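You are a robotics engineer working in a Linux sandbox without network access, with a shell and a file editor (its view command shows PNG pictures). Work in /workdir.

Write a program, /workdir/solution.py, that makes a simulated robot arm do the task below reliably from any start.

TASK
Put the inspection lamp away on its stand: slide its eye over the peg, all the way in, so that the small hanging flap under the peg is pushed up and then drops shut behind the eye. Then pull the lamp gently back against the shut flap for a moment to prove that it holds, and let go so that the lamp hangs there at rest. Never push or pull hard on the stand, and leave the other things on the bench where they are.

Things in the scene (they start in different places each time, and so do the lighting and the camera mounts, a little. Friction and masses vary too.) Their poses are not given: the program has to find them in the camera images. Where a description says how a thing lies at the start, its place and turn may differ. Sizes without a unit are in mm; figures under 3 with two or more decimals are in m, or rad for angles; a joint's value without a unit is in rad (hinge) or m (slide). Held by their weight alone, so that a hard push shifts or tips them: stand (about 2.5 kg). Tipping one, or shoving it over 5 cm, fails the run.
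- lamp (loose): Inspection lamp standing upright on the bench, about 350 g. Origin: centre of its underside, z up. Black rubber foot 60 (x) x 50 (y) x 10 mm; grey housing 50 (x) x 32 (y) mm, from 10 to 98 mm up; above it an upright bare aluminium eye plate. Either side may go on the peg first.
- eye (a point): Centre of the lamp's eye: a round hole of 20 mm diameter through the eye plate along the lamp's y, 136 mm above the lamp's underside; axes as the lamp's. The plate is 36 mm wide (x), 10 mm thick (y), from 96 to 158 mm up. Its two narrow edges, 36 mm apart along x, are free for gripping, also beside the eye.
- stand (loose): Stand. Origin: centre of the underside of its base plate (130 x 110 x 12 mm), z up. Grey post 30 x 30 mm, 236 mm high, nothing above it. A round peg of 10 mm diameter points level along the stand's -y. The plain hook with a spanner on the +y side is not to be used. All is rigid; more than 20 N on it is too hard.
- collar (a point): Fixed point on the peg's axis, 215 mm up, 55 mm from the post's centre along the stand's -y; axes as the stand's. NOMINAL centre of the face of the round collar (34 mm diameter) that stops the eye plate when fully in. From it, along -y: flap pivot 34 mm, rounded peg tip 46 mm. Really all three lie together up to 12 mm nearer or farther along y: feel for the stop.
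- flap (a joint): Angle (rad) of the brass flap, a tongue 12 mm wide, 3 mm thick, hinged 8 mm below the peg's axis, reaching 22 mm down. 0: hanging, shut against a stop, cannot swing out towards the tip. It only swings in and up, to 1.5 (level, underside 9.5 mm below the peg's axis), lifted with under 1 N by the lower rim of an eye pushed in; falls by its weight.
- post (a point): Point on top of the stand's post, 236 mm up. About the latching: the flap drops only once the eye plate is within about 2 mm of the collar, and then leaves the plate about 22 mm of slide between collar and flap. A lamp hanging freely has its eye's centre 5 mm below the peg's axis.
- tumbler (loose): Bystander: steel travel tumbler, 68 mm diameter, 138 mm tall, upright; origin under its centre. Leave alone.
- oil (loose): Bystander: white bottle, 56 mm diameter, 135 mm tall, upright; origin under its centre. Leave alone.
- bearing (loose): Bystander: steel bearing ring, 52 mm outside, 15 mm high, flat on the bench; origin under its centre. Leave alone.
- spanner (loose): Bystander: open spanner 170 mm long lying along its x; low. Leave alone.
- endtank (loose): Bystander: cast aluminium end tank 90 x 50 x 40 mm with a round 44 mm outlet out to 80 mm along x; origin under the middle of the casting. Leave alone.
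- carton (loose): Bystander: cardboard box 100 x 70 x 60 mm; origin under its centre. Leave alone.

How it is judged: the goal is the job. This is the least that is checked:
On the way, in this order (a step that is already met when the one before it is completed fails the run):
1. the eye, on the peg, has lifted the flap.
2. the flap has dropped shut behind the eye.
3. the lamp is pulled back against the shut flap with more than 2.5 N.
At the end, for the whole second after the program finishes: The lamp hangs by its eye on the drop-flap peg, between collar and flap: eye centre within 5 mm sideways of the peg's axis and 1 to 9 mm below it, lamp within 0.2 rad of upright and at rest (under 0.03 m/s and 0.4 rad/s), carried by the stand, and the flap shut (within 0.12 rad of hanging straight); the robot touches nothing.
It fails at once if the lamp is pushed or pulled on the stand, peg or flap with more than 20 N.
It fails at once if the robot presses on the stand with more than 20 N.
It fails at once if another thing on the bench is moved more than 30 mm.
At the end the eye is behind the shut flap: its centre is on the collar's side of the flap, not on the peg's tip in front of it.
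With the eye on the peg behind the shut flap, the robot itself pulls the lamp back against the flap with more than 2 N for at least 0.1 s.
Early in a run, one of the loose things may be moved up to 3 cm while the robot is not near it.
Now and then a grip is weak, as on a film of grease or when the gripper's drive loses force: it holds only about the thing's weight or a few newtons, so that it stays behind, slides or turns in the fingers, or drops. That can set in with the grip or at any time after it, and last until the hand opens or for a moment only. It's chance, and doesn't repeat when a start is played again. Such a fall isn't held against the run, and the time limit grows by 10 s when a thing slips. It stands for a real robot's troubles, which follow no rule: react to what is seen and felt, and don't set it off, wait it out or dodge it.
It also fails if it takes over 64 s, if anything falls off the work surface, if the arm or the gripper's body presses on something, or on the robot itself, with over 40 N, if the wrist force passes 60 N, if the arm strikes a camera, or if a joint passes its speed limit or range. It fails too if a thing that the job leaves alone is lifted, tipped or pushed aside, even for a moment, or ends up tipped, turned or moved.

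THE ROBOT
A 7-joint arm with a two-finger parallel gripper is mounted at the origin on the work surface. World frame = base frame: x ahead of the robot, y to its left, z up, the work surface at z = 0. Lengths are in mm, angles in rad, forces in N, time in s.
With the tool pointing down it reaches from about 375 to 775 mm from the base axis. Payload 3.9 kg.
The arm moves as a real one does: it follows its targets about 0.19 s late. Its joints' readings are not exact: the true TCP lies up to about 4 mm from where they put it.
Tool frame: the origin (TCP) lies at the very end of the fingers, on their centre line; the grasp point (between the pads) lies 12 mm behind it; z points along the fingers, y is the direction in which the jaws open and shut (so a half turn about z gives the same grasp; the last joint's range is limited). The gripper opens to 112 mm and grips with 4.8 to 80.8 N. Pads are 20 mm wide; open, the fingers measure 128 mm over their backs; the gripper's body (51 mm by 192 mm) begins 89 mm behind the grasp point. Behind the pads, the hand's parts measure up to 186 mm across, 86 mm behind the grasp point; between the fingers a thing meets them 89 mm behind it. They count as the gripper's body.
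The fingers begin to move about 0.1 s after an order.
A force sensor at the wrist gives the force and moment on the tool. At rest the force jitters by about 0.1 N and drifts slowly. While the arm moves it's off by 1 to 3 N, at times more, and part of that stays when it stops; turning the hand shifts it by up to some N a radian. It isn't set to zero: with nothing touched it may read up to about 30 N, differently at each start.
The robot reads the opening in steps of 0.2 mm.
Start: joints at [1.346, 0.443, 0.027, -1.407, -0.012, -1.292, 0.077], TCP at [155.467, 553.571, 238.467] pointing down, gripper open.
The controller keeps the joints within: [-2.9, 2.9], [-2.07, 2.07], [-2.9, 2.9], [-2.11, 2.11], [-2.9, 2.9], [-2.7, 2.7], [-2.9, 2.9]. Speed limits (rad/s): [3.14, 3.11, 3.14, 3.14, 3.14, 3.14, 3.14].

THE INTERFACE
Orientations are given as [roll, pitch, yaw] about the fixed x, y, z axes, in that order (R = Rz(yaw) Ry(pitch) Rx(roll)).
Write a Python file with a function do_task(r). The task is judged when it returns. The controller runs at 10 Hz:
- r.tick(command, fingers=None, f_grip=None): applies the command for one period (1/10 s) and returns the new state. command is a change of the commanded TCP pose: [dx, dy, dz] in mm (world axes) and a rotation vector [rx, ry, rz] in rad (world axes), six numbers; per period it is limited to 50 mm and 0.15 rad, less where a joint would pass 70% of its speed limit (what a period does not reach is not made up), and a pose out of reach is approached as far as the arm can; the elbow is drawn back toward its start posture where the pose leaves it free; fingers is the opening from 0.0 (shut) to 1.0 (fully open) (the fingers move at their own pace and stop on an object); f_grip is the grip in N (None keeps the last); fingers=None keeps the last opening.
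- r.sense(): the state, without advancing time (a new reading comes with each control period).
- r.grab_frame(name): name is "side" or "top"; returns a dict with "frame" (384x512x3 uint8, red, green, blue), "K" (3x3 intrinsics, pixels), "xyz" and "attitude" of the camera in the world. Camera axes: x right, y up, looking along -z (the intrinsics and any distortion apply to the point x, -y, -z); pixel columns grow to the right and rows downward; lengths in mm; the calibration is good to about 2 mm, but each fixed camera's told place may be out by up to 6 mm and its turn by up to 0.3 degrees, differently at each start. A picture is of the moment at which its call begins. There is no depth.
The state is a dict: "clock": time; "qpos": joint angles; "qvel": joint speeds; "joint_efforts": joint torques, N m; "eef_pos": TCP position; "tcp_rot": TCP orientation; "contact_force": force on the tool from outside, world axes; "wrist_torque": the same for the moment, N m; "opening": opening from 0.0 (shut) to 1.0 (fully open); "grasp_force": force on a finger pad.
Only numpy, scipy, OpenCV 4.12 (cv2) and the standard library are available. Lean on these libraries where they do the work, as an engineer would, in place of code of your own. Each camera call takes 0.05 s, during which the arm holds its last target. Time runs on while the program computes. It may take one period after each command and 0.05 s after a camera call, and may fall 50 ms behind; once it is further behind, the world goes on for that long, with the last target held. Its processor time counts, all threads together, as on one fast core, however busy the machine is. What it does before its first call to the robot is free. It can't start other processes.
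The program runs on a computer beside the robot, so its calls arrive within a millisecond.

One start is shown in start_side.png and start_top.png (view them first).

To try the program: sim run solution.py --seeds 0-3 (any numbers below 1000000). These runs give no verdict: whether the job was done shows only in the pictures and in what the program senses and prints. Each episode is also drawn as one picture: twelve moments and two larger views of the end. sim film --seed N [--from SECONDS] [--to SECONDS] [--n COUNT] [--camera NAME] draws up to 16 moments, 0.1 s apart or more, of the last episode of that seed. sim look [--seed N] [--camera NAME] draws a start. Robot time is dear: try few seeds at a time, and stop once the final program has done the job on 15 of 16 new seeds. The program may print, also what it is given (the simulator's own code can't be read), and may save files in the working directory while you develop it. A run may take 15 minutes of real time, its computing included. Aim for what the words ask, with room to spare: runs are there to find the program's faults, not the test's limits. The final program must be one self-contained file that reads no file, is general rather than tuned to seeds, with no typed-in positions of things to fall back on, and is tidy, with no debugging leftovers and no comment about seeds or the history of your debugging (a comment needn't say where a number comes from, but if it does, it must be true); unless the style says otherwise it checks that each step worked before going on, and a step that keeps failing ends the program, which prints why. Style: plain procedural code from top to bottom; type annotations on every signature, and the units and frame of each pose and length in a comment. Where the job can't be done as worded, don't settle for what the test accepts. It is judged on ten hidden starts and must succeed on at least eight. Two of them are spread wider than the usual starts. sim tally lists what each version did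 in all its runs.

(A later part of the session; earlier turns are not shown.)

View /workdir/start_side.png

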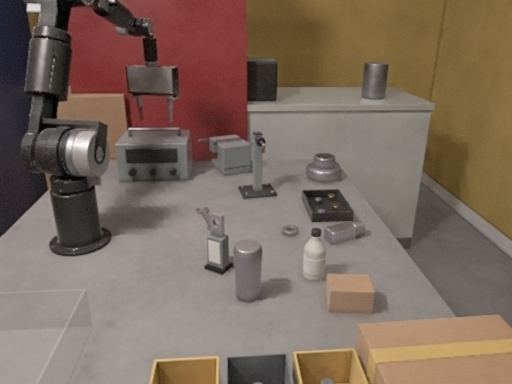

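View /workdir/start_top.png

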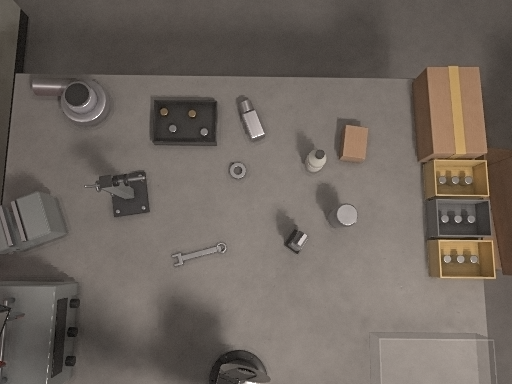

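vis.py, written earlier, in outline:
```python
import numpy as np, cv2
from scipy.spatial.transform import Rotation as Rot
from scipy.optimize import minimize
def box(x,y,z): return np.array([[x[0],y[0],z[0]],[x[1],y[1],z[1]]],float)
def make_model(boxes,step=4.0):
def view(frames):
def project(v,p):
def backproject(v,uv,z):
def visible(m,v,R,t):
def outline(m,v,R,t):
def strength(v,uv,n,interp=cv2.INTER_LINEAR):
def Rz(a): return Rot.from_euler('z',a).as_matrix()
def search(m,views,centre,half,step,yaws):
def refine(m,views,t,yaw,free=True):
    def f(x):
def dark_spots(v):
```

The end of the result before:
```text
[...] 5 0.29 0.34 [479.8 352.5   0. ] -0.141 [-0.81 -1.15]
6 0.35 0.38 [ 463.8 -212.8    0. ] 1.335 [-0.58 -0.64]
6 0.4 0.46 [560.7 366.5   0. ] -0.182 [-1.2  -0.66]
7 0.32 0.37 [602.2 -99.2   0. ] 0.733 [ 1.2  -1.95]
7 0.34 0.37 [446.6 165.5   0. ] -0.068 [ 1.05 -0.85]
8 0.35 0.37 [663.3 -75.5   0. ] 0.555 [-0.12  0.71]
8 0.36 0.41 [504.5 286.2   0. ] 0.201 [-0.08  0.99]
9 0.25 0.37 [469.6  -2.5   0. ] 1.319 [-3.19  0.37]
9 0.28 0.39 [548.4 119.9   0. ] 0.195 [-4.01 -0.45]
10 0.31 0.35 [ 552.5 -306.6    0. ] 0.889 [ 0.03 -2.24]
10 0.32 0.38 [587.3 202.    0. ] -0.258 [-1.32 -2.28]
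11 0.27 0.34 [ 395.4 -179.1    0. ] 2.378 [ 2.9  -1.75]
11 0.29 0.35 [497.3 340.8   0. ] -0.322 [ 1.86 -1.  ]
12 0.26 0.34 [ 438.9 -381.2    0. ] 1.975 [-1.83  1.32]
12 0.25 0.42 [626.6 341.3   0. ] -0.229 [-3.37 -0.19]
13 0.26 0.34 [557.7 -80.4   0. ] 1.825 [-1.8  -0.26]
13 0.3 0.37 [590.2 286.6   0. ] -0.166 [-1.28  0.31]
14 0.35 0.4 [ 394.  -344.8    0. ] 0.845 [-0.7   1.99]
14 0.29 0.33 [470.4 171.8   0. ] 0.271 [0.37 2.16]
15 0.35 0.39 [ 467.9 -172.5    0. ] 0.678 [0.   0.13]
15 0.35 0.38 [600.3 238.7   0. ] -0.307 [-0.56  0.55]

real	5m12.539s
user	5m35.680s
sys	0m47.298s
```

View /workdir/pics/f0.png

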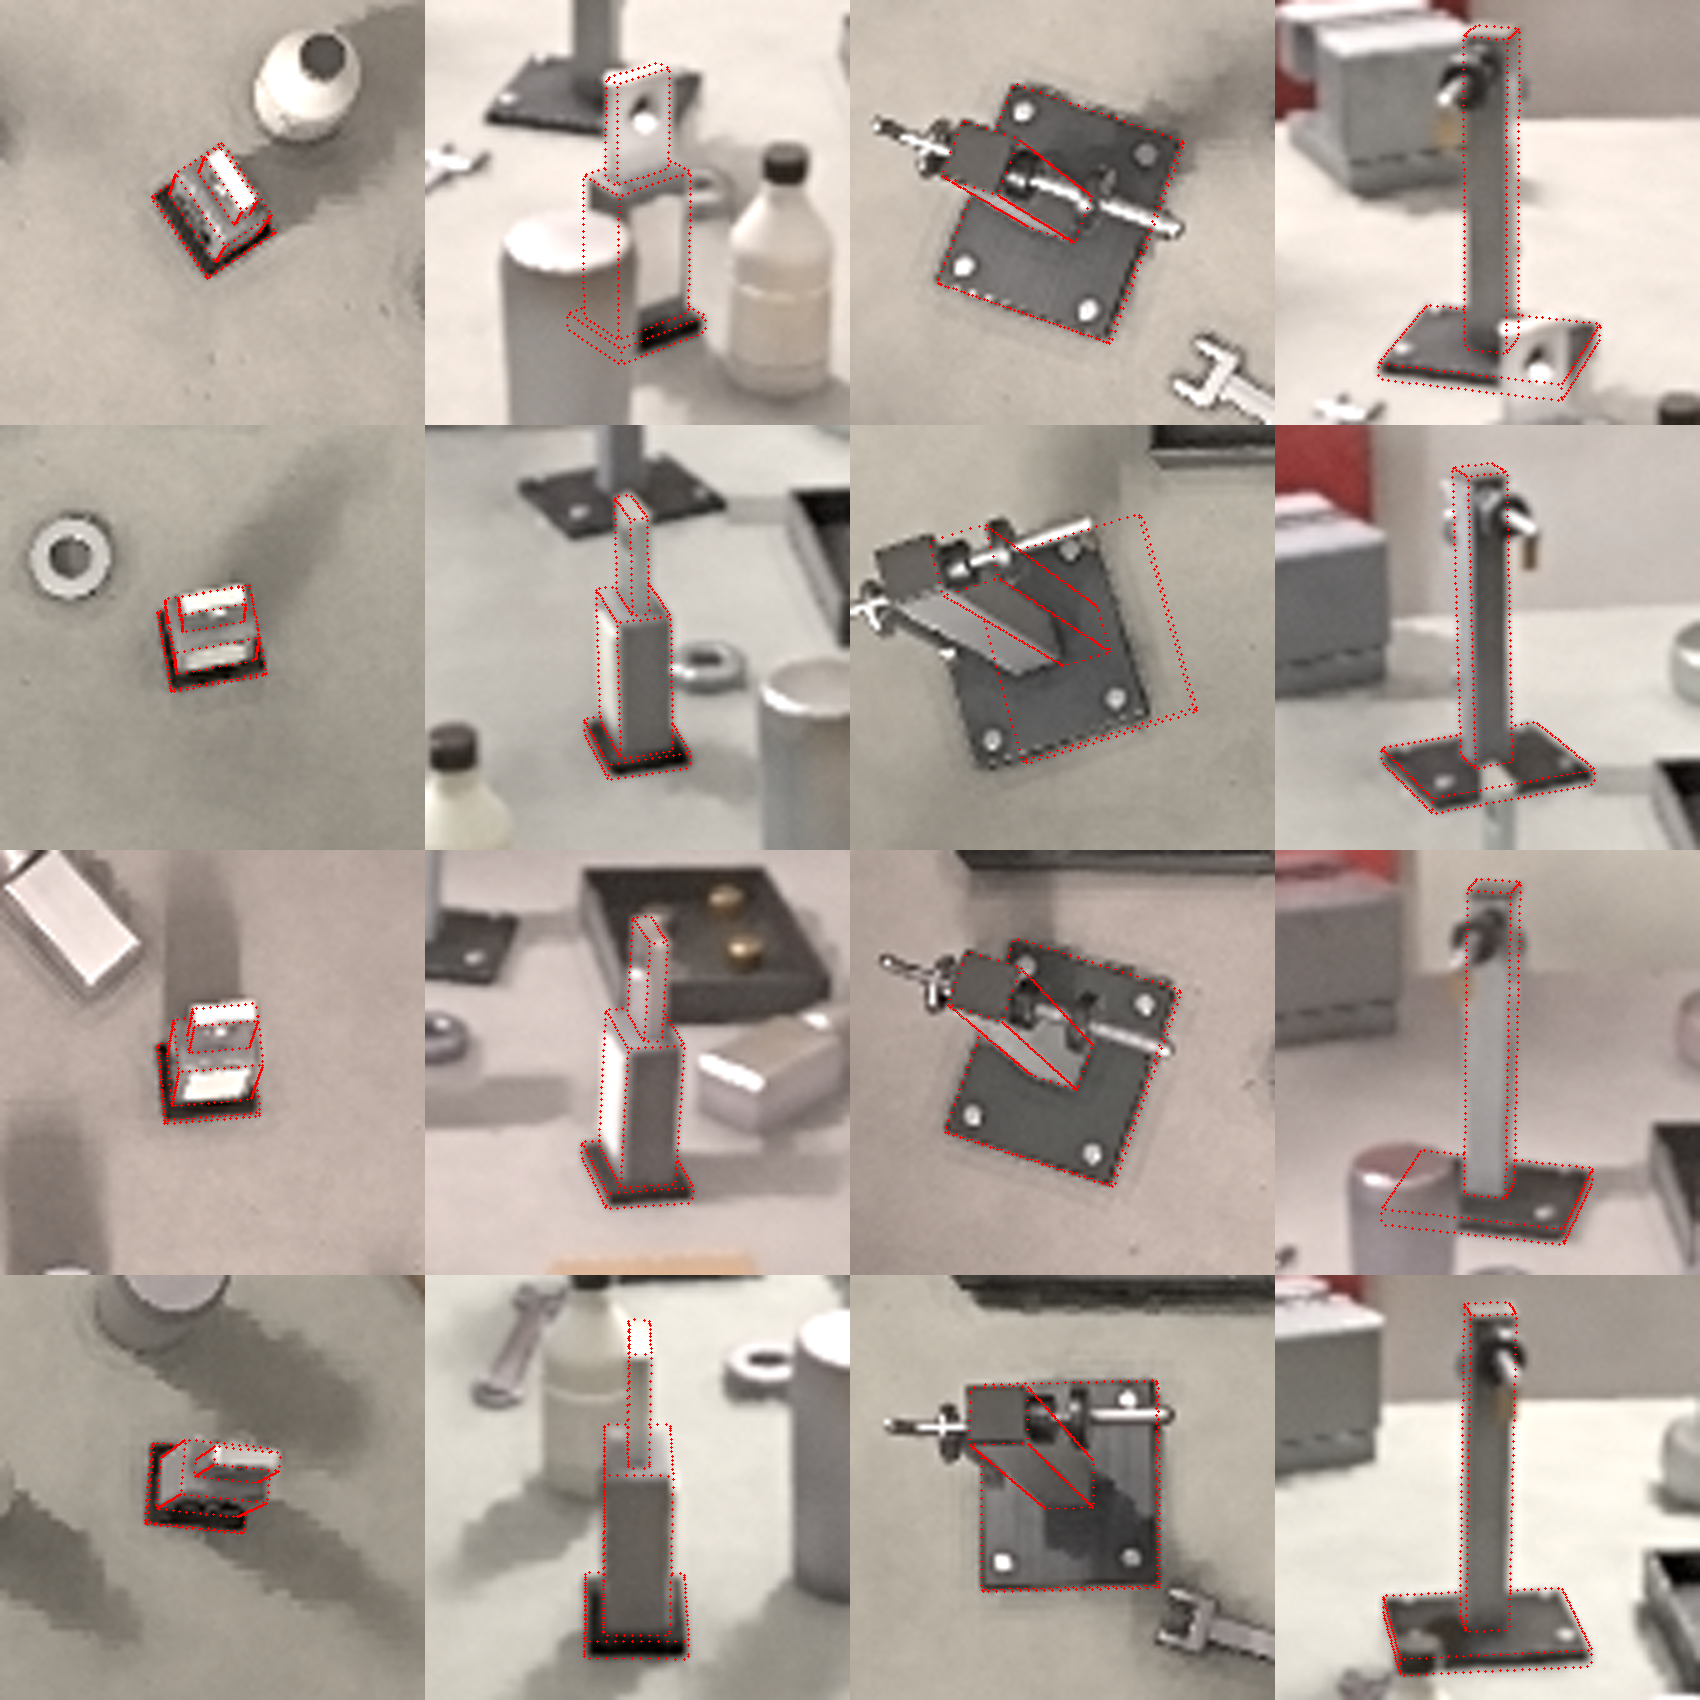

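```bash
cd /workdir; cat > exp1.py <<'E'
import numpy as np, pickle
from scipy.spatial.transform import Rotation as Rot
LOG=[];SH=[]
def down(y): return Rot.from_euler('xyz',[np.pi,0,y])
def do_task(r):
    def tick(c,tag='',**k):
        s=r.tick(list(c),**k); s=dict(s); s['cmd']=np.array(c); s['tag']=tag; LOG.append(s); return s
    def move(p,R,v=300,tag='move',**k):
        for it in range(2):
            s=r.sense(); d=np.array(p)-s['eef_pos']; w=(R*Rot.from_euler('xyz',s['tcp_rot']).inv()).as_rotvec()
            n=int(np.ceil(max(np.linalg.norm(d)/v*15,np.linalg.norm(w)/1.2*15,1)))
            u=np.linspace(0,1,n+1);u=np.diff(3*u**2-2*u**3)
            for a in u: tick(np.r_[d*a,w*a],tag,**k)
            for _ in range(4): tick(np.zeros(6),tag+'w')
            if np.linalg.norm(np.array(p)-r.sense()['eef_pos'])<1: break
    def shot(): SH.append(dict(s=r.sense(),top=[r.grab_frame('top')],side=[r.grab_frame('side')]))
    L=np.array([525.5,-257.2,0]);ly=1.489; S=np.array([586.5,199.6,0]);sy=0.044
    move([250,500,330],down(1.3),fingers=0.6)
    move([450,0,300],down(0)); shot()
    move([450,-100,200],down(np.pi/2)); shot()
    g=down(ly-np.pi/2)
    move(L+[0,0,200],g); shot()
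    move(L+[0,0,124],g,100); shot()
    for _ in range(10): tick(np.zeros(6),'close',fingers=0,f_grip=60)
    shot()
    move(L+[0,0,300],g,200,'lift'); shot()
    ax=np.array([-np.sin(sy),np.cos(sy),0]); g=down(sy+np.pi/2)
    move(S-ax*150+[0,0,300],g); shot()
    move(S-ax*150+[0,0,200],g,100); shot()
    move(S-ax*150+[0,0,230],g,100); shot()
    f0=r.sense()['contact_force']
    for _ in range(80):
        s=tick(np.r_[ax*0.6,0,0,0],'push')
        if (f0-s['contact_force'])@ax>5: break
    for _ in range(8): tick(np.zeros(6),'hold')
    for _ in range(15): tick(np.r_[-ax*0.4,0,0,0],'back')
    for _ in range(6): tick(np.zeros(6),'hold')
    shot()
    pickle.dump((LOG,SH),open('/workdir/data/e1.pkl','wb'))
E
sim run exp1.py --seeds 3; cat > p1.py <<'E'
import pickle,numpy as np,cv2
np.set_printoptions(precision=2,suppress=True,linewidth=200)
LOG,SH=pickle.load(open('data/e1.pkl','rb'))
for k,s in enumerate(LOG):
    if k%3==0 or s['tag'] in('close','push','hold','back'): print('%.1f'%s['clock'],s['tag'],s['eef_pos'],s['contact_force'],np.round(s['wrist_torque']*100,1),'%.1f %.1f'%(s['opening']*112,s['grasp_force']),'%.2f'%s['qpos'][6])
from vis import *
for c in('top','side'):
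    T=[]
    for h in SH:
        v=view(h[c]); u=project(v,h['s']['eef_pos']+[0,0,60 if c=='side' else 120])
        T.append(cv2.resize(cv2.getRectSubPix(np.clip(v['im'][:,:,::-1]*1.4,0,255).astype(np.uint8),(141,141),tuple(np.round(u))),None,fx=3,fy=3,interpolation=cv2.INTER_CUBIC))
    T+=[T[0]*0]*(12-len(T)); cv2.imwrite(f'pics/g_{c}.png',np.vstack([np.hstack(T[k*4:k*4+4]) for k in range(3)]))
E
python3 p1.py
```

View /workdir/pics/g_top.png

View /workdir/pics/g_side.png

```text
seed 3: ran (34.2 s)
  peaks (forces smoothed over 0.04 s; joint_speed as a share of its limit): {'wrist_N': 1.21, 'joint_speed': 0.42}
seed 3 drawn, picture: /workdir/pics/film_17_3.png
1 run
0.1 move [155.34 553.22 237.81] [3.1  0.06 0.4 ] [ 0.  -3.9 -2. ] 112.0 0.0 0.08
0.4 move [172.34 543.45 255.47] [ 2.46  0.54 -0.48] [ 3.  -0.1 -3. ] 80.0 0.0 0.04
0.7 move [221.78 517.08 302.74] [3.79 0.36 0.74] [-1.1 -6.6 -2.3] 67.2 0.0 -0.06
1.0 movew [248.58 501.53 328.46] [ 3.44 -0.01  0.21] [-2.  -7.6 -2.5] 67.2 0.0 -0.12
1.3 move [251.09 499.5  330.43] [ 2.93 -0.13 -0.04] [-0.  -3.2 -1.3] 67.2 0.0 -0.12
1.6 move [252.36 490.97 330.96] [2.1  0.13 1.03] [ 6.4  2.1 -2.6] 67.2 0.0 -0.11
1.9 move [269.57 451.64 328.09] [ 3.18 -0.59 -1.11] [ 2.4 -3.7 -2.5] 67.2 0.0 -0.08
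2.2 move [294.2  391.   324.76] [ 3.09  0.61 -0.03] [ 1.9 -3.3 -1.6] 67.2 0.0 -0.03
2.5 move [324.73 315.51 320.28] [ 2.96 -1.16  0.03] [ 0.7 -4.  -1.6] 67.2 0.0 0.00
2.8 move [357.57 233.38 315.22] [ 3.47 -1.05 -0.45] [-1.6 -5.  -1.2] 67.2 0.0 0.03
3.1 move [389.13 153.04 311.89] [ 1.2  -0.72 -0.42] [-1.8 -5.5 -1.4] 67.2 0.0 0.03
3.4 move [413.68  81.49 306.89] [ 2.63 -1.27 -0.26] [-3.4 -5.1 -1.1] 67.2 0.0 0.01
3.7 move [434.05  29.13 303.75] [ 3.88 -0.76  0.11] [-4.4 -5.5 -1.1] 67.2 0.0 0.00
4.0 movew [445.82   1.2  302.  ] [ 3.67 -1.44  0.44] [-6.6 -5.2 -0.3] 67.2 0.0 0.00
4.3 movew [449.69   1.62 299.98] [ 3.31 -0.67  0.36] [-2.2 -4.7 -0.7] 67.2 0.0 0.01
4.6 movew [451.57  -0.27 299.88] [ 3.21 -0.85  0.46] [-1.  -5.6 -0. ] 67.2 0.0 0.02
5.0 move [449.99  -1.07 300.59] [ 2.76 -0.47 -0.19] [ 0.  -3.9  0.3] 67.2 0.0 0.03
5.3 move [450.09  -4.75 296.72] [ 3.6  -0.49 -0.15] [-0.1 -3.9 -0.1] 67.2 0.0 -0.04
5.6 move [450.11 -17.5  284.01] [ 3.42 -0.39  0.19] [-0.5 -3.8 -2.1] 67.2 0.0 -0.26
5.9 move [450.19 -36.77 267.13] [1.98 0.27 0.1 ] [ 0.1 -2.5 -0.4] 67.2 0.0 -0.61
6.2 move [450.4  -58.58 246.31] [ 2.68 -1.36  0.31] [-1.4 -3.4 -2.7] 67.2 0.0 -0.99
6.5 move [450.5  -79.03 225.66] [ 2.79 -0.16  0.42] [ 0.2 -3.1 -1.9] 67.2 0.0 -1.35
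6.8 move [450.46 -93.99 210.56] [ 3.2  -0.18 -0.54] [-1.2 -3.1 -1.5] 67.2 0.0 -1.62
7.1 movew [450.29 -99.82 203.74] [ 3.27 -0.04  0.11] [-1.5 -3.9 -1.7] 67.2 0.0 -1.72
7.4 move [ 449.85 -100.04  200.41] [ 2.9  -0.05 -0.06] [ 0.3 -4.8 -1.7] 67.2 0.0 -1.73
7.7 movew [ 449.71 -100.03  198.88] [ 3.06 -0.15  0.14] [ 0.  -5.  -1.4] 67.2 0.0 -1.73
8.1 move [ 449.6  -100.24  198.58] [ 3.05 -0.    0.19] [ 0.1 -3.8 -2.5] 67.2 0.0 -1.73
8.4 move [ 455.64 -110.1   198.06] [ 2.63 -1.14  0.72] [ 0.3 -4.  -2.2] 67.2 0.0 -1.65
8.7 move [ 466.38 -132.39  198.15] [3.18 0.31 0.18] [ 0.8 -3.5 -2.3] 67.2 0.0 -1.47
9.0 move [ 481.08 -162.86  198.27] [ 4.14 -0.9  -0.09] [-0.6 -4.3 -1.6] 67.2 0.0 -1.22
9.3 move [ 497.   -196.03  198.37] [ 2.92 -1.17  1.08] [-1.1 -5.7 -0.5] 67.2 0.0 -0.95
9.6 move [ 511.44 -226.31  198.38] [ 3.2  -0.94  0.87] [-1.3 -5.8 -1.2] 67.2 0.0 -0.69
9.9 move [ 521.76 -248.27  198.31] [ 3.53 -1.07  0.7 ] [-0.5 -6.6  0.3] 67.2 0.0 -0.50
10.2 movew [ 524.72 -257.39  198.95] [ 2.99 -0.92  0.46] [-2.2 -3.6  0.2] 67.2 0.0 -0.42
10.5 move [ 526.48 -257.38  197.44] [ 2.56 -0.68  0.09] [-1.3 -4.9  0.1] 67.2 0.0 -0.40
10.8 movew [ 525.92 -257.51  202.81] [ 3.13 -0.67  0.13] [-1.1 -3.5  0.6] 67.2 0.0 -0.39
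11.2 move [ 524.22 -256.93  202.04] [ 3.11 -0.27  0.45] [-0.  -1.6  0.1] 67.2 0.0 -0.38
11.5 move [ 525.69 -257.39  192.11] [ 2.97 -0.55  0.49] [-1.5 -3.4  0.9] 67.2 0.0 -0.37
11.8 move [ 525.68 -257.37  163.01] [ 2.62 -0.44 -0.54] [-0.4 -4.2 -0.2] 67.2 0.0 -0.37
12.1 move [ 525.56 -257.33  135.99] [ 3.04 -0.95  0.19] [-1.5 -4.1 -0.4] 67.2 0.0 -0.36
12.4 movew [ 525.61 -257.38  124.79] [ 3.21 -0.83  0.49] [-2.4 -4.5  0.8] 67.2 0.0 -0.36
12.8 close [ 525.35 -257.22  122.47] [ 3.09 -0.75  0.09] [-0.9 -3.3  0.2] 67.2 0.0 -0.35
12.9 close [ 525.24 -257.28  122.16] [ 3.17 -0.5  -0.06] [-1.4 -2.9  0.4] 59.4 0.0 -0.35
13.0 close [ 525.15 -257.19  121.75] [ 3.15 -0.63 -0.14] [-1.4 -4.1  0.4] 47.6 0.0 -0.35
13.1 close [ 525.08 -257.1   121.38] [ 2.97 -0.6  -0.28] [-0.5 -4.5  0.6] 35.0 0.0 -0.35
13.2 close [ 525.21 -257.19  122.03] [ 3.05 -0.56  0.04] [-1.5 -4.9  1. ] 22.7 0.0 -0.34
13.3 close [ 525.46 -257.34  122.96] [ 2.92 -0.87 -0.  ] [-2.1 -4.4  0.8] 10.2 0.0 -0.34
13.4 close [ 525.62 -257.34  123.52] [ 3.17 -0.74  0.01] [-2.4 -4.4 -0.1] 1.4 0.0 -0.34
13.5 close [ 525.64 -257.36  123.72] [ 3.3  -0.55 -0.17] [-1.5 -4.5  0.3] 0.5 0.0 -0.34
13.6 close [ 525.69 -257.37  123.87] [ 3.22 -0.57 -0.26] [-1.2 -3.2  0.9] 0.5 0.0 -0.34
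13.7 close [ 525.68 -257.35  123.89] [ 3.32 -0.55 -0.09] [-0.8 -4.5  1.1] 0.5 0.0 -0.34
14.1 lift [ 524.55 -256.93  127.43] [ 2.17 -0.2  -0.88] [ 1.  -0.8 -0.1] 0.5 0.0 -0.33
14.4 lift [ 525.43 -257.2   161.87] [ 3.17 -0.8  -0.04] [-1.  -4.8  0.5] 0.5 0.0 -0.33
14.7 lift [ 525.72 -257.3   214.2 ] [ 2.57 -0.56  0.31] [-1.2 -3.5  0.1] 0.5 0.0 -0.32
15.0 lift [ 525.73 -257.32  265.84] [ 3.12 -0.74 -0.14] [-1.8 -4.2  0.5] 0.5 0.0 -0.31
15.3 liftw [ 525.65 -257.33  295.71] [ 3.03 -1.17  0.47] [-1.3 -4.6 -0.1] 0.5 0.0 -0.31
15.6 liftw [ 525.42 -257.2   299.51] [ 3.36 -0.6  -0.3 ] [-1.9 -5.1  0.2] 0.5 0.0 -0.31
16.0 move [ 527.06 -255.13  301.61] [ 4.15 -1.39  0.19] [-4.8 -8.4  0.5] 0.5 0.0 -0.32
16.3 move [ 530.52 -229.87  300.95] [ 3.09 -1.31  1.19] [-3.6 -4.3 -0.1] 0.5 0.0 -0.40
16.6 move [ 541.24 -183.27  301.17] [ 2.62 -0.15  0.31] [-2.8 -3.  -0.1] 0.5 0.0 -0.56
16.9 move [ 554.56 -124.6   301.39] [ 2.68  0.86 -0.53] [-0.3 -4.9 -1.3] 0.5 0.0 -0.76
17.2 move [569.01 -63.03 301.67] [ 3.98  0.31 -0.33] [-0.4 -5.8 -2. ] 0.5 0.0 -0.97
17.5 move [579.84  -7.72 304.46] [ 3.05 -0.38 -0.64] [ 2.  -4.1 -1.8] 0.5 0.0 -1.16
17.8 move [588.44  31.66 304.48] [3.52 0.58 0.95] [ 2.4 -4.1 -2.1] 0.5 0.0 -1.30
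18.1 movew [592.8   49.93 302.22] [2.51 0.57 0.13] [ 5.1 -4.5 -2.2] 0.5 0.0 -1.36
18.4 move [593.24  49.24 300.52] [ 3.21 -0.32  0.29] [-1.3 -4.3 -2.7] 0.5 0.0 -1.37
18.7 movew [592.93  50.49 299.56] [ 3.06  0.16 -0.07] [-0.8 -4.2 -2.3] 0.5 0.0 -1.38
19.1 move [592.47  50.61 299.04] [3.2  0.05 0.05] [-0.3 -4.8 -1.9] 0.5 0.0 -1.39
19.4 move [593.81  50.56 288.66] [ 3.34 -0.8   0.04] [-0.6 -4.1 -2.9] 0.5 0.0 -1.39
19.7 move [593.28  50.41 262.98] [3.89 0.39 0.41] [ 0.4 -4.1 -2. ] 0.5 0.0 -1.40
20.0 move [593.17  50.13 233.89] [2.68 0.53 0.58] [ 0.1 -4.4 -3.2] 0.5 0.0 -1.40
20.3 move [593.14  49.95 210.23] [ 2.56  0.77 -0.72] [ 0.1 -4.2 -2. ] 0.5 0.0 -1.41
20.6 movew [593.17  49.86 200.75] [ 3.13 -0.05  0.11] [-0.4 -3.9 -3.1] 0.5 0.0 -1.41
21.0 move [592.39  49.73 199.47] [3.19 0.17 0.14] [ 1.1 -4.8 -2.9] 0.5 0.0 -1.42
21.3 move [592.84  49.84 207.91] [ 3.15 -0.02 -0.46] [-1.2 -5.3 -3. ] 0.5 0.0 -1.42
21.6 movew [593.92  49.88 227.94] [2.53 0.1  0.68] [-0.3 -4.9 -2.4] 0.5 0.0 -1.42
22.0 push [593.69  49.82 230.36] [3.18 0.1  0.02] [-1.  -4.3 -1.9] 0.5 0.0 -1.43
22.1 push [593.69  50.06 230.53] [3.01 0.08 0.12] [-0.6 -4.4 -2.5] 0.5 0.0 -1.43
22.2 push [593.72  50.57 230.75] [2.97 0.14 0.08] [-0.9 -4.2 -1.9] 0.5 0.0 -1.43
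22.3 push [593.7   51.14 230.97] [2.92 0.1  0.25] [ 0.1 -3.9 -2.4] 0.5 0.0 -1.43
22.4 push [593.72  51.74 231.23] [2.71 0.2  0.15] [-0.3 -4.8 -1.9] 0.5 0.0 -1.43
22.5 push [593.68  52.32 231.43] [2.94 0.   0.25] [ 0.9 -3.3 -1.9] 0.5 0.0 -1.43
22.6 push [593.68  52.94 231.66] [ 2.98 -0.11  0.41] [ 0.2 -3.7 -2.8] 0.5 0.0 -1.43
22.7 push [593.67  53.5  231.86] [2.86 0.01 0.37] [ 0.2 -3.8 -3.3] 0.5 0.0 -1.43
22.8 push [593.67  54.13 232.07] [ 3.13 -0.09  0.17] [ 0.4 -3.1 -1.8] 0.5 0.0 -1.43
22.9 push [593.64  54.75 232.25] [2.97 0.19 0.22] [ 0.8 -3.4 -3.1] 0.5 0.0 -1.43
23.0 push [593.64  55.32 232.4 ] [ 3.31 -0.15  0.39] [ 0.2 -4.6 -2.1] 0.5 0.0 -1.42
23.1 push [593.56  55.94 231.71] [2.93 0.25 0.08] [ 0.1 -3.9 -2.3] 0.5 0.0 -1.42
23.2 push [593.44  56.52 230.95] [3.33 0.21 0.02] [-0.3 -4.1 -3.3] 0.5 0.0 -1.42
23.3 push [593.4   57.12 230.58] [ 3.67  0.12 -0.09] [ 0.3 -4.9 -3.2] 0.5 0.0 -1.42
23.4 push [593.36  57.7  230.46] [ 3.42 -0.17  0.02] [-0.7 -4.3 -3.5] 0.5 0.0 -1.42
23.5 push [593.33  58.31 230.39] [ 3.42 -0.15 -0.24] [-0.1 -5.  -2.7] 0.5 0.0 -1.42
23.6 push [593.34  58.86 230.38] [ 3.26 -0.07 -0.08] [-0.3 -4.7 -3. ] 0.5 0.0 -1.42
23.7 push [593.3   59.5  230.36] [3.04 0.12 0.1 ] [-0.4 -3.5 -2.3] 0.5 0.0 -1.42
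23.8 push [593.26  60.09 230.36] [3.06 0.32 0.1 ] [-0.3 -4.  -2.1] 0.5 0.0 -1.42
23.9 push [593.22  60.71 230.35] [3.17 0.23 0.39] [-0.6 -4.  -2.1] 0.5 0.0 -1.42
24.0 push [593.21  61.28 230.35] [3.09 0.14 0.17] [ 0.  -3.8 -3.1] 0.5 0.0 -1.42
24.1 push [593.19  61.89 230.35] [3.09 0.12 0.29] [ 0.2 -3.9 -2.9] 0.5 0.0 -1.42
24.2 push [593.15  62.5  230.34] [3.07 0.09 0.11] [-0.4 -3.4 -2.1] 0.5 0.0 -1.42
24.3 push [593.1   63.09 230.34] [2.75 0.26 0.28] [-0.4 -3.6 -2.2] 0.5 0.0 -1.42
24.4 push [593.09  63.69 230.35] [2.79 0.21 0.2 ] [ 0.5 -4.4 -2.8] 0.5 0.0 -1.42
24.5 push [593.08  64.29 230.35] [2.92 0.13 0.29] [-0.4 -3.5 -1.9] 0.5 0.0 -1.42
24.6 push [593.05  64.91 230.36] [3.13 0.01 0.46] [ 0.  -2.9 -2.1] 0.5 0.0 -1.42
24.7 push [593.03  65.49 230.36] [ 3.34 -0.23  0.29] [-0.9 -4.8 -2.4] 0.5 0.0 -1.41
24.8 push [593.02  66.07 230.36] [ 2.93 -0.09  0.06] [-0.4 -4.6 -2.7] 0.5 0.0 -1.41
24.9 push [592.98  66.68 230.36] [3.04 0.09 0.14] [ 0.2 -3.1 -2.5] 0.5 0.0 -1.41
25.0 push [592.94  67.29 230.37] [2.95 0.29 0.17] [-0.2 -3.1 -2. ] 0.5 0.0 -1.41
25.1 push [592.91  67.88 230.36] [3.01 0.43 0.24] [-0.1 -3.3 -2.6] 0.5 0.0 -1.41
25.2 push [592.89  68.5  230.36] [2.84 0.31 0.25] [ 0.5 -4.2 -2.1] 0.5 0.0 -1.41
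25.3 push [592.87  69.1  230.36] [3.04 0.2  0.19] [-0.4 -3.6 -2.9] 0.5 0.0 -1.41
25.4 push [592.83  69.7  230.35] [3.   0.19 0.14] [ 0.7 -3.6 -1.9] 0.5 0.0 -1.41
25.5 push [592.82  70.29 230.36] [ 2.89 -0.07  0.02] [-0.3 -4.2 -2.5] 0.5 0.0 -1.41
25.6 push [592.8   70.87 230.36] [ 2.96 -0.   -0.04] [ 0.1 -3.5 -3. ] 0.5 0.0 -1.41
25.7 push [592.74  71.5  230.37] [ 2.95 -0.3   0.09] [-1.2 -3.9 -2.2] 0.5 0.0 -1.41
25.8 push [592.76  72.09 230.36] [3.1  0.1  0.31] [-0.2 -3.6 -2.8] 0.5 0.0 -1.41
25.9 push [592.72  72.7  230.37] [ 3.13 -0.18  0.37] [-0.6 -4.3 -2.5] 0.5 0.0 -1.41
26.0 push [592.7   73.26 230.35] [ 3.09  0.15 -0.15] [ 0.1 -3.7 -2.5] 0.5 0.0 -1.40
26.1 push [592.65  73.9  230.37] [ 3.17  0.36 -0.33] [ 0.3 -4.1 -2.7] 0.5 0.0 -1.40
26.2 push [592.63  74.49 230.39] [3.09 0.2  0.06] [ 0.4 -3.9 -2.2] 0.5 0.0 -1.40
26.3 push [592.6   75.12 230.35] [ 3.06  0.2  -0.11] [ 0.3 -3.8 -2.8] 0.5 0.0 -1.40
26.4 push [592.59  75.67 230.36] [3.17 0.04 0.15] [ 0.3 -3.8 -2. ] 0.5 0.0 -1.40
26.5 push [592.54  76.29 230.34] [2.98 0.31 0.12] [-0.9 -4.  -2.4] 0.5 0.0 -1.40
26.6 push [592.53  76.9  230.36] [3.19 0.04 0.36] [ 0.6 -4.8 -2.4] 0.5 0.0 -1.40
26.7 push [592.5   77.46 230.35] [2.98 0.21 0.14] [ 0.4 -3.8 -2.4] 0.5 0.0 -1.40
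26.8 push [592.49  78.08 230.38] [ 3.28 -0.1  -0.01] [-0.1 -4.6 -2.9] 0.5 0.0 -1.40
26.9 push [592.44  78.7  230.37] [ 2.97 -0.15 -0.03] [-0.7 -4.9 -2.1] 0.5 0.0 -1.40
27.0 push [592.42  79.28 230.36] [ 3.32 -0.24  0.09] [ 0.5 -4.6 -2.4] 0.5 0.0 -1.40
27.1 push [592.41  79.92 230.37] [ 3.14  0.02 -0.08] [ 0.7 -3.7 -3.5] 0.5 0.0 -1.39
27.2 push [592.37  80.49 230.38] [ 2.85 -0.27 -0.21] [ 0.  -3.  -1.7] 0.5 0.0 -1.39
27.3 push [592.34  81.1  230.36] [ 2.73 -0.09 -0.17] [-0.8 -3.8 -2.8] 0.5 0.0 -1.39
27.4 push [592.31  81.66 230.35] [ 3.11 -0.03 -0.11] [ 0.3 -3.8 -2.6] 0.5 0.0 -1.39
27.5 push [592.29  82.29 230.36] [ 2.88 -0.01 -0.43] [-0.4 -5.  -2.3] 0.5 0.0 -1.39
27.6 push [592.27  82.86 230.36] [ 3.09 -0.23 -0.36] [-1.6 -3.8 -2.8] 0.5 0.0 -1.39
27.7 push [592.23  83.45 230.35] [ 3.01 -0.59 -0.1 ] [-1.6 -4.2 -2.6] 0.5 0.0 -1.39
27.8 push [592.21  84.1  230.34] [ 2.91 -0.26 -0.  ] [-0.7 -4.  -1.3] 0.5 0.0 -1.39
27.9 push [592.19  84.7  230.36] [ 3.07 -0.19 -0.29] [-0.2 -3.5 -2.7] 0.5 0.0 -1.39
28.0 push [592.11  85.25 230.33] [ 3.13 -0.46 -0.13] [-1.  -4.3 -3. ] 0.5 0.0 -1.39
28.1 push [592.12  85.85 230.34] [ 2.92 -0.37 -0.04] [-0.9 -3.3 -1.9] 0.5 0.0 -1.39
28.2 push [592.11  86.49 230.37] [ 3.02 -0.33 -0.04] [-0.5 -3.7 -1.6] 0.5 0.0 -1.38
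28.3 push [592.08  87.08 230.34] [ 2.85 -0.18  0.04] [-0.8 -4.  -2.7] 0.5 0.0 -1.38
28.4 push [592.04  87.66 230.34] [ 3.25 -0.19  0.13] [-0.7 -4.2 -3.3] 0.5 0.0 -1.38
28.5 push [592.04  88.26 230.39] [ 3.22  0.08 -0.05] [-0.1 -4.6 -2.3] 0.5 0.0 -1.38
28.6 push [592.02  88.85 230.39] [ 3.24 -0.09 -0.05] [-0.2 -4.7 -3.6] 0.5 0.0 -1.38
28.7 push [591.96  89.43 230.34] [ 3.1   0.27 -0.08] [-0.  -3.9 -2.1] 0.5 0.0 -1.38
28.8 push [591.94  90.03 230.36] [3.04 0.08 0.31] [ 0.1 -3.9 -3. ] 0.5 0.0 -1.38
28.9 push [591.91  90.66 230.36] [3.32 0.2  0.02] [ 0.3 -4.1 -1.5] 0.5 0.0 -1.38
29.0 push [591.89  91.27 230.36] [3.29 0.   0.03] [-0.9 -4.2 -2. ] 0.5 0.0 -1.38
29.1 push [591.87  91.86 230.36] [3.25 0.04 0.13] [ 0.  -3.3 -2.7] 0.5 0.0 -1.38
29.2 push [591.85  92.48 230.37] [ 2.93  0.07 -0.16] [-0.1 -4.3 -3.3] 0.5 0.0 -1.38
29.3 push [591.8   93.07 230.36] [2.96 0.07 0.38] [ 0.2 -4.  -1. ] 0.5 0.0 -1.37
29.4 push [591.76  93.67 230.34] [2.99 0.21 0.48] [-0.2 -2.5 -2.7] 0.5 0.0 -1.37
29.5 push [591.76  94.25 230.34] [3.   0.1  0.08] [ 0.1 -3.9 -2.8] 0.5 0.0 -1.37
29.6 push [591.75  94.85 230.38] [3.19 0.08 0.04] [-1.2 -4.1 -1.9] 0.5 0.0 -1.37
29.7 push [591.72  95.49 230.35] [3.38 0.06 0.1 ] [ 0.7 -3.3 -2.6] 0.5 0.0 -1.37
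29.8 push [591.7   96.06 230.38] [3.02 0.17 0.27] [ 0.3 -4.2 -2.1] 0.5 0.0 -1.37
29.9 push [591.65  96.7  230.33] [ 3.39 -0.12  0.28] [ 0.5 -4.5 -2.7] 0.5 0.0 -1.37
30.0 hold [591.62  97.25 230.36] [ 3.25 -0.1   0.43] [-0.2 -4.  -3.3] 0.5 0.0 -1.37
30.1 hold [591.6   97.62 230.34] [3.21 0.08 0.44] [ 0.4 -5.3 -2.5] 0.5 0.0 -1.37
30.2 hold [591.59  97.72 230.34] [ 3.12 -0.11  0.41] [ 0.3 -3.5 -2.5] 0.5 0.0 -1.37
30.3 hold [591.59  97.76 230.36] [ 3.14 -0.02  0.49] [ 0.5 -2.7 -2.7] 0.5 0.0 -1.37
30.4 hold [591.61  97.73 230.35] [3.13 0.   0.62] [ 0.2 -4.9 -2.3] 0.5 0.0 -1.37
30.5 hold [591.6   97.76 230.36] [ 3.15 -0.01  0.31] [ 0.4 -4.8 -2.8] 0.5 0.0 -1.37
30.6 hold [591.6   97.77 230.36] [ 3.09 -0.12  0.55] [-0.2 -4.8 -2.5] 0.5 0.0 -1.37
30.7 hold [591.6   97.75 230.36] [ 3.21 -0.01  0.46] [ 1.1 -4.2 -2.6] 0.5 0.0 -1.37
30.8 back [591.6   97.77 230.35] [3.2  0.13 0.43] [ 0.5 -3.7 -2.4] 0.5 0.0 -1.37
30.9 back [591.58  97.7  230.34] [3.16 0.02 0.55] [ 0.1 -4.  -2.8] 0.5 0.0 -1.37
31.0 back [591.61  97.56 230.39] [3.28 0.02 0.37] [-0.3 -3.7 -2.2] 0.5 0.0 -1.37
31.1 back [591.6   97.47 230.39] [ 3.11 -0.08  0.37] [ 0.7 -5.1 -2. ] 0.5 0.0 -1.37
31.2 back [591.58  97.37 230.39] [3.24 0.16 0.54] [ 0.2 -5.  -2.1] 0.5 0.0 -1.37
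31.3 back [591.58  97.26 230.41] [3.23 0.02 0.48] [-0.4 -4.6 -3.2] 0.5 0.0 -1.37
31.4 back [591.56  97.14 230.38] [3.09 0.14 0.47] [ 0.6 -4.5 -2.5] 0.5 0.0 -1.37
31.5 back [591.55  97.03 230.37] [3.17 0.18 0.41] [ 0.  -4.7 -2.5] 0.5 0.0 -1.37
31.6 back [591.57  96.96 230.38] [3.07 0.03 0.45] [ 0.7 -3.3 -2.3] 0.5 0.0 -1.37
31.7 back [591.61  96.48 230.42] [3.13 0.31 0.3 ] [ 1.  -3.9 -3.2] 0.5 0.0 -1.37
31.8 back [591.79  95.31 230.44] [ 2.97 -0.06  0.13] [-0.7 -4.  -2.2] 0.5 0.0 -1.37
31.9 back [591.92  94.3  230.43] [ 3.17  0.16 -0.08] [-0.6 -3.8 -2.6] 0.5 0.0 -1.38
32.0 back [592.05  93.53 230.44] [3.24 0.12 0.03] [-0.9 -4.2 -2.5] 0.5 0.0 -1.38
32.1 back [592.14  92.94 230.47] [2.97 0.04 0.03] [-0.3 -4.3 -3.7] 0.5 0.0 -1.38
32.2 back [592.13  92.69 230.42] [ 2.99  0.31 -0.05] [ 1.  -4.9 -2.1] 0.5 0.0 -1.38
32.3 hold [592.16  92.33 230.44] [2.99 0.22 0.13] [ 0.8 -4.  -3.3] 0.5 0.0 -1.38
32.4 hold [592.19  92.04 230.42] [ 2.82 -0.08  0.  ] [-0.4 -4.  -2.2] 0.5 0.0 -1.38
32.5 hold [592.2   91.94 230.41] [ 2.87  0.01 -0.12] [-0.3 -3.2 -2.2] 0.5 0.0 -1.38
32.6 hold [592.2   91.94 230.43] [ 2.91 -0.02  0.04] [ 0.1 -3.9 -2.3] 0.5 0.0 -1.38
32.7 hold [592.19  91.9  230.44] [ 2.86 -0.09  0.09] [-0.2 -4.  -2.9] 0.5 0.0 -1.38
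32.8 hold [591.84  91.78 230.14] [ 2.7  -0.08  0.2 ] [-0.3 -4.1 -2. ] 0.5 0.0 -1.38
```

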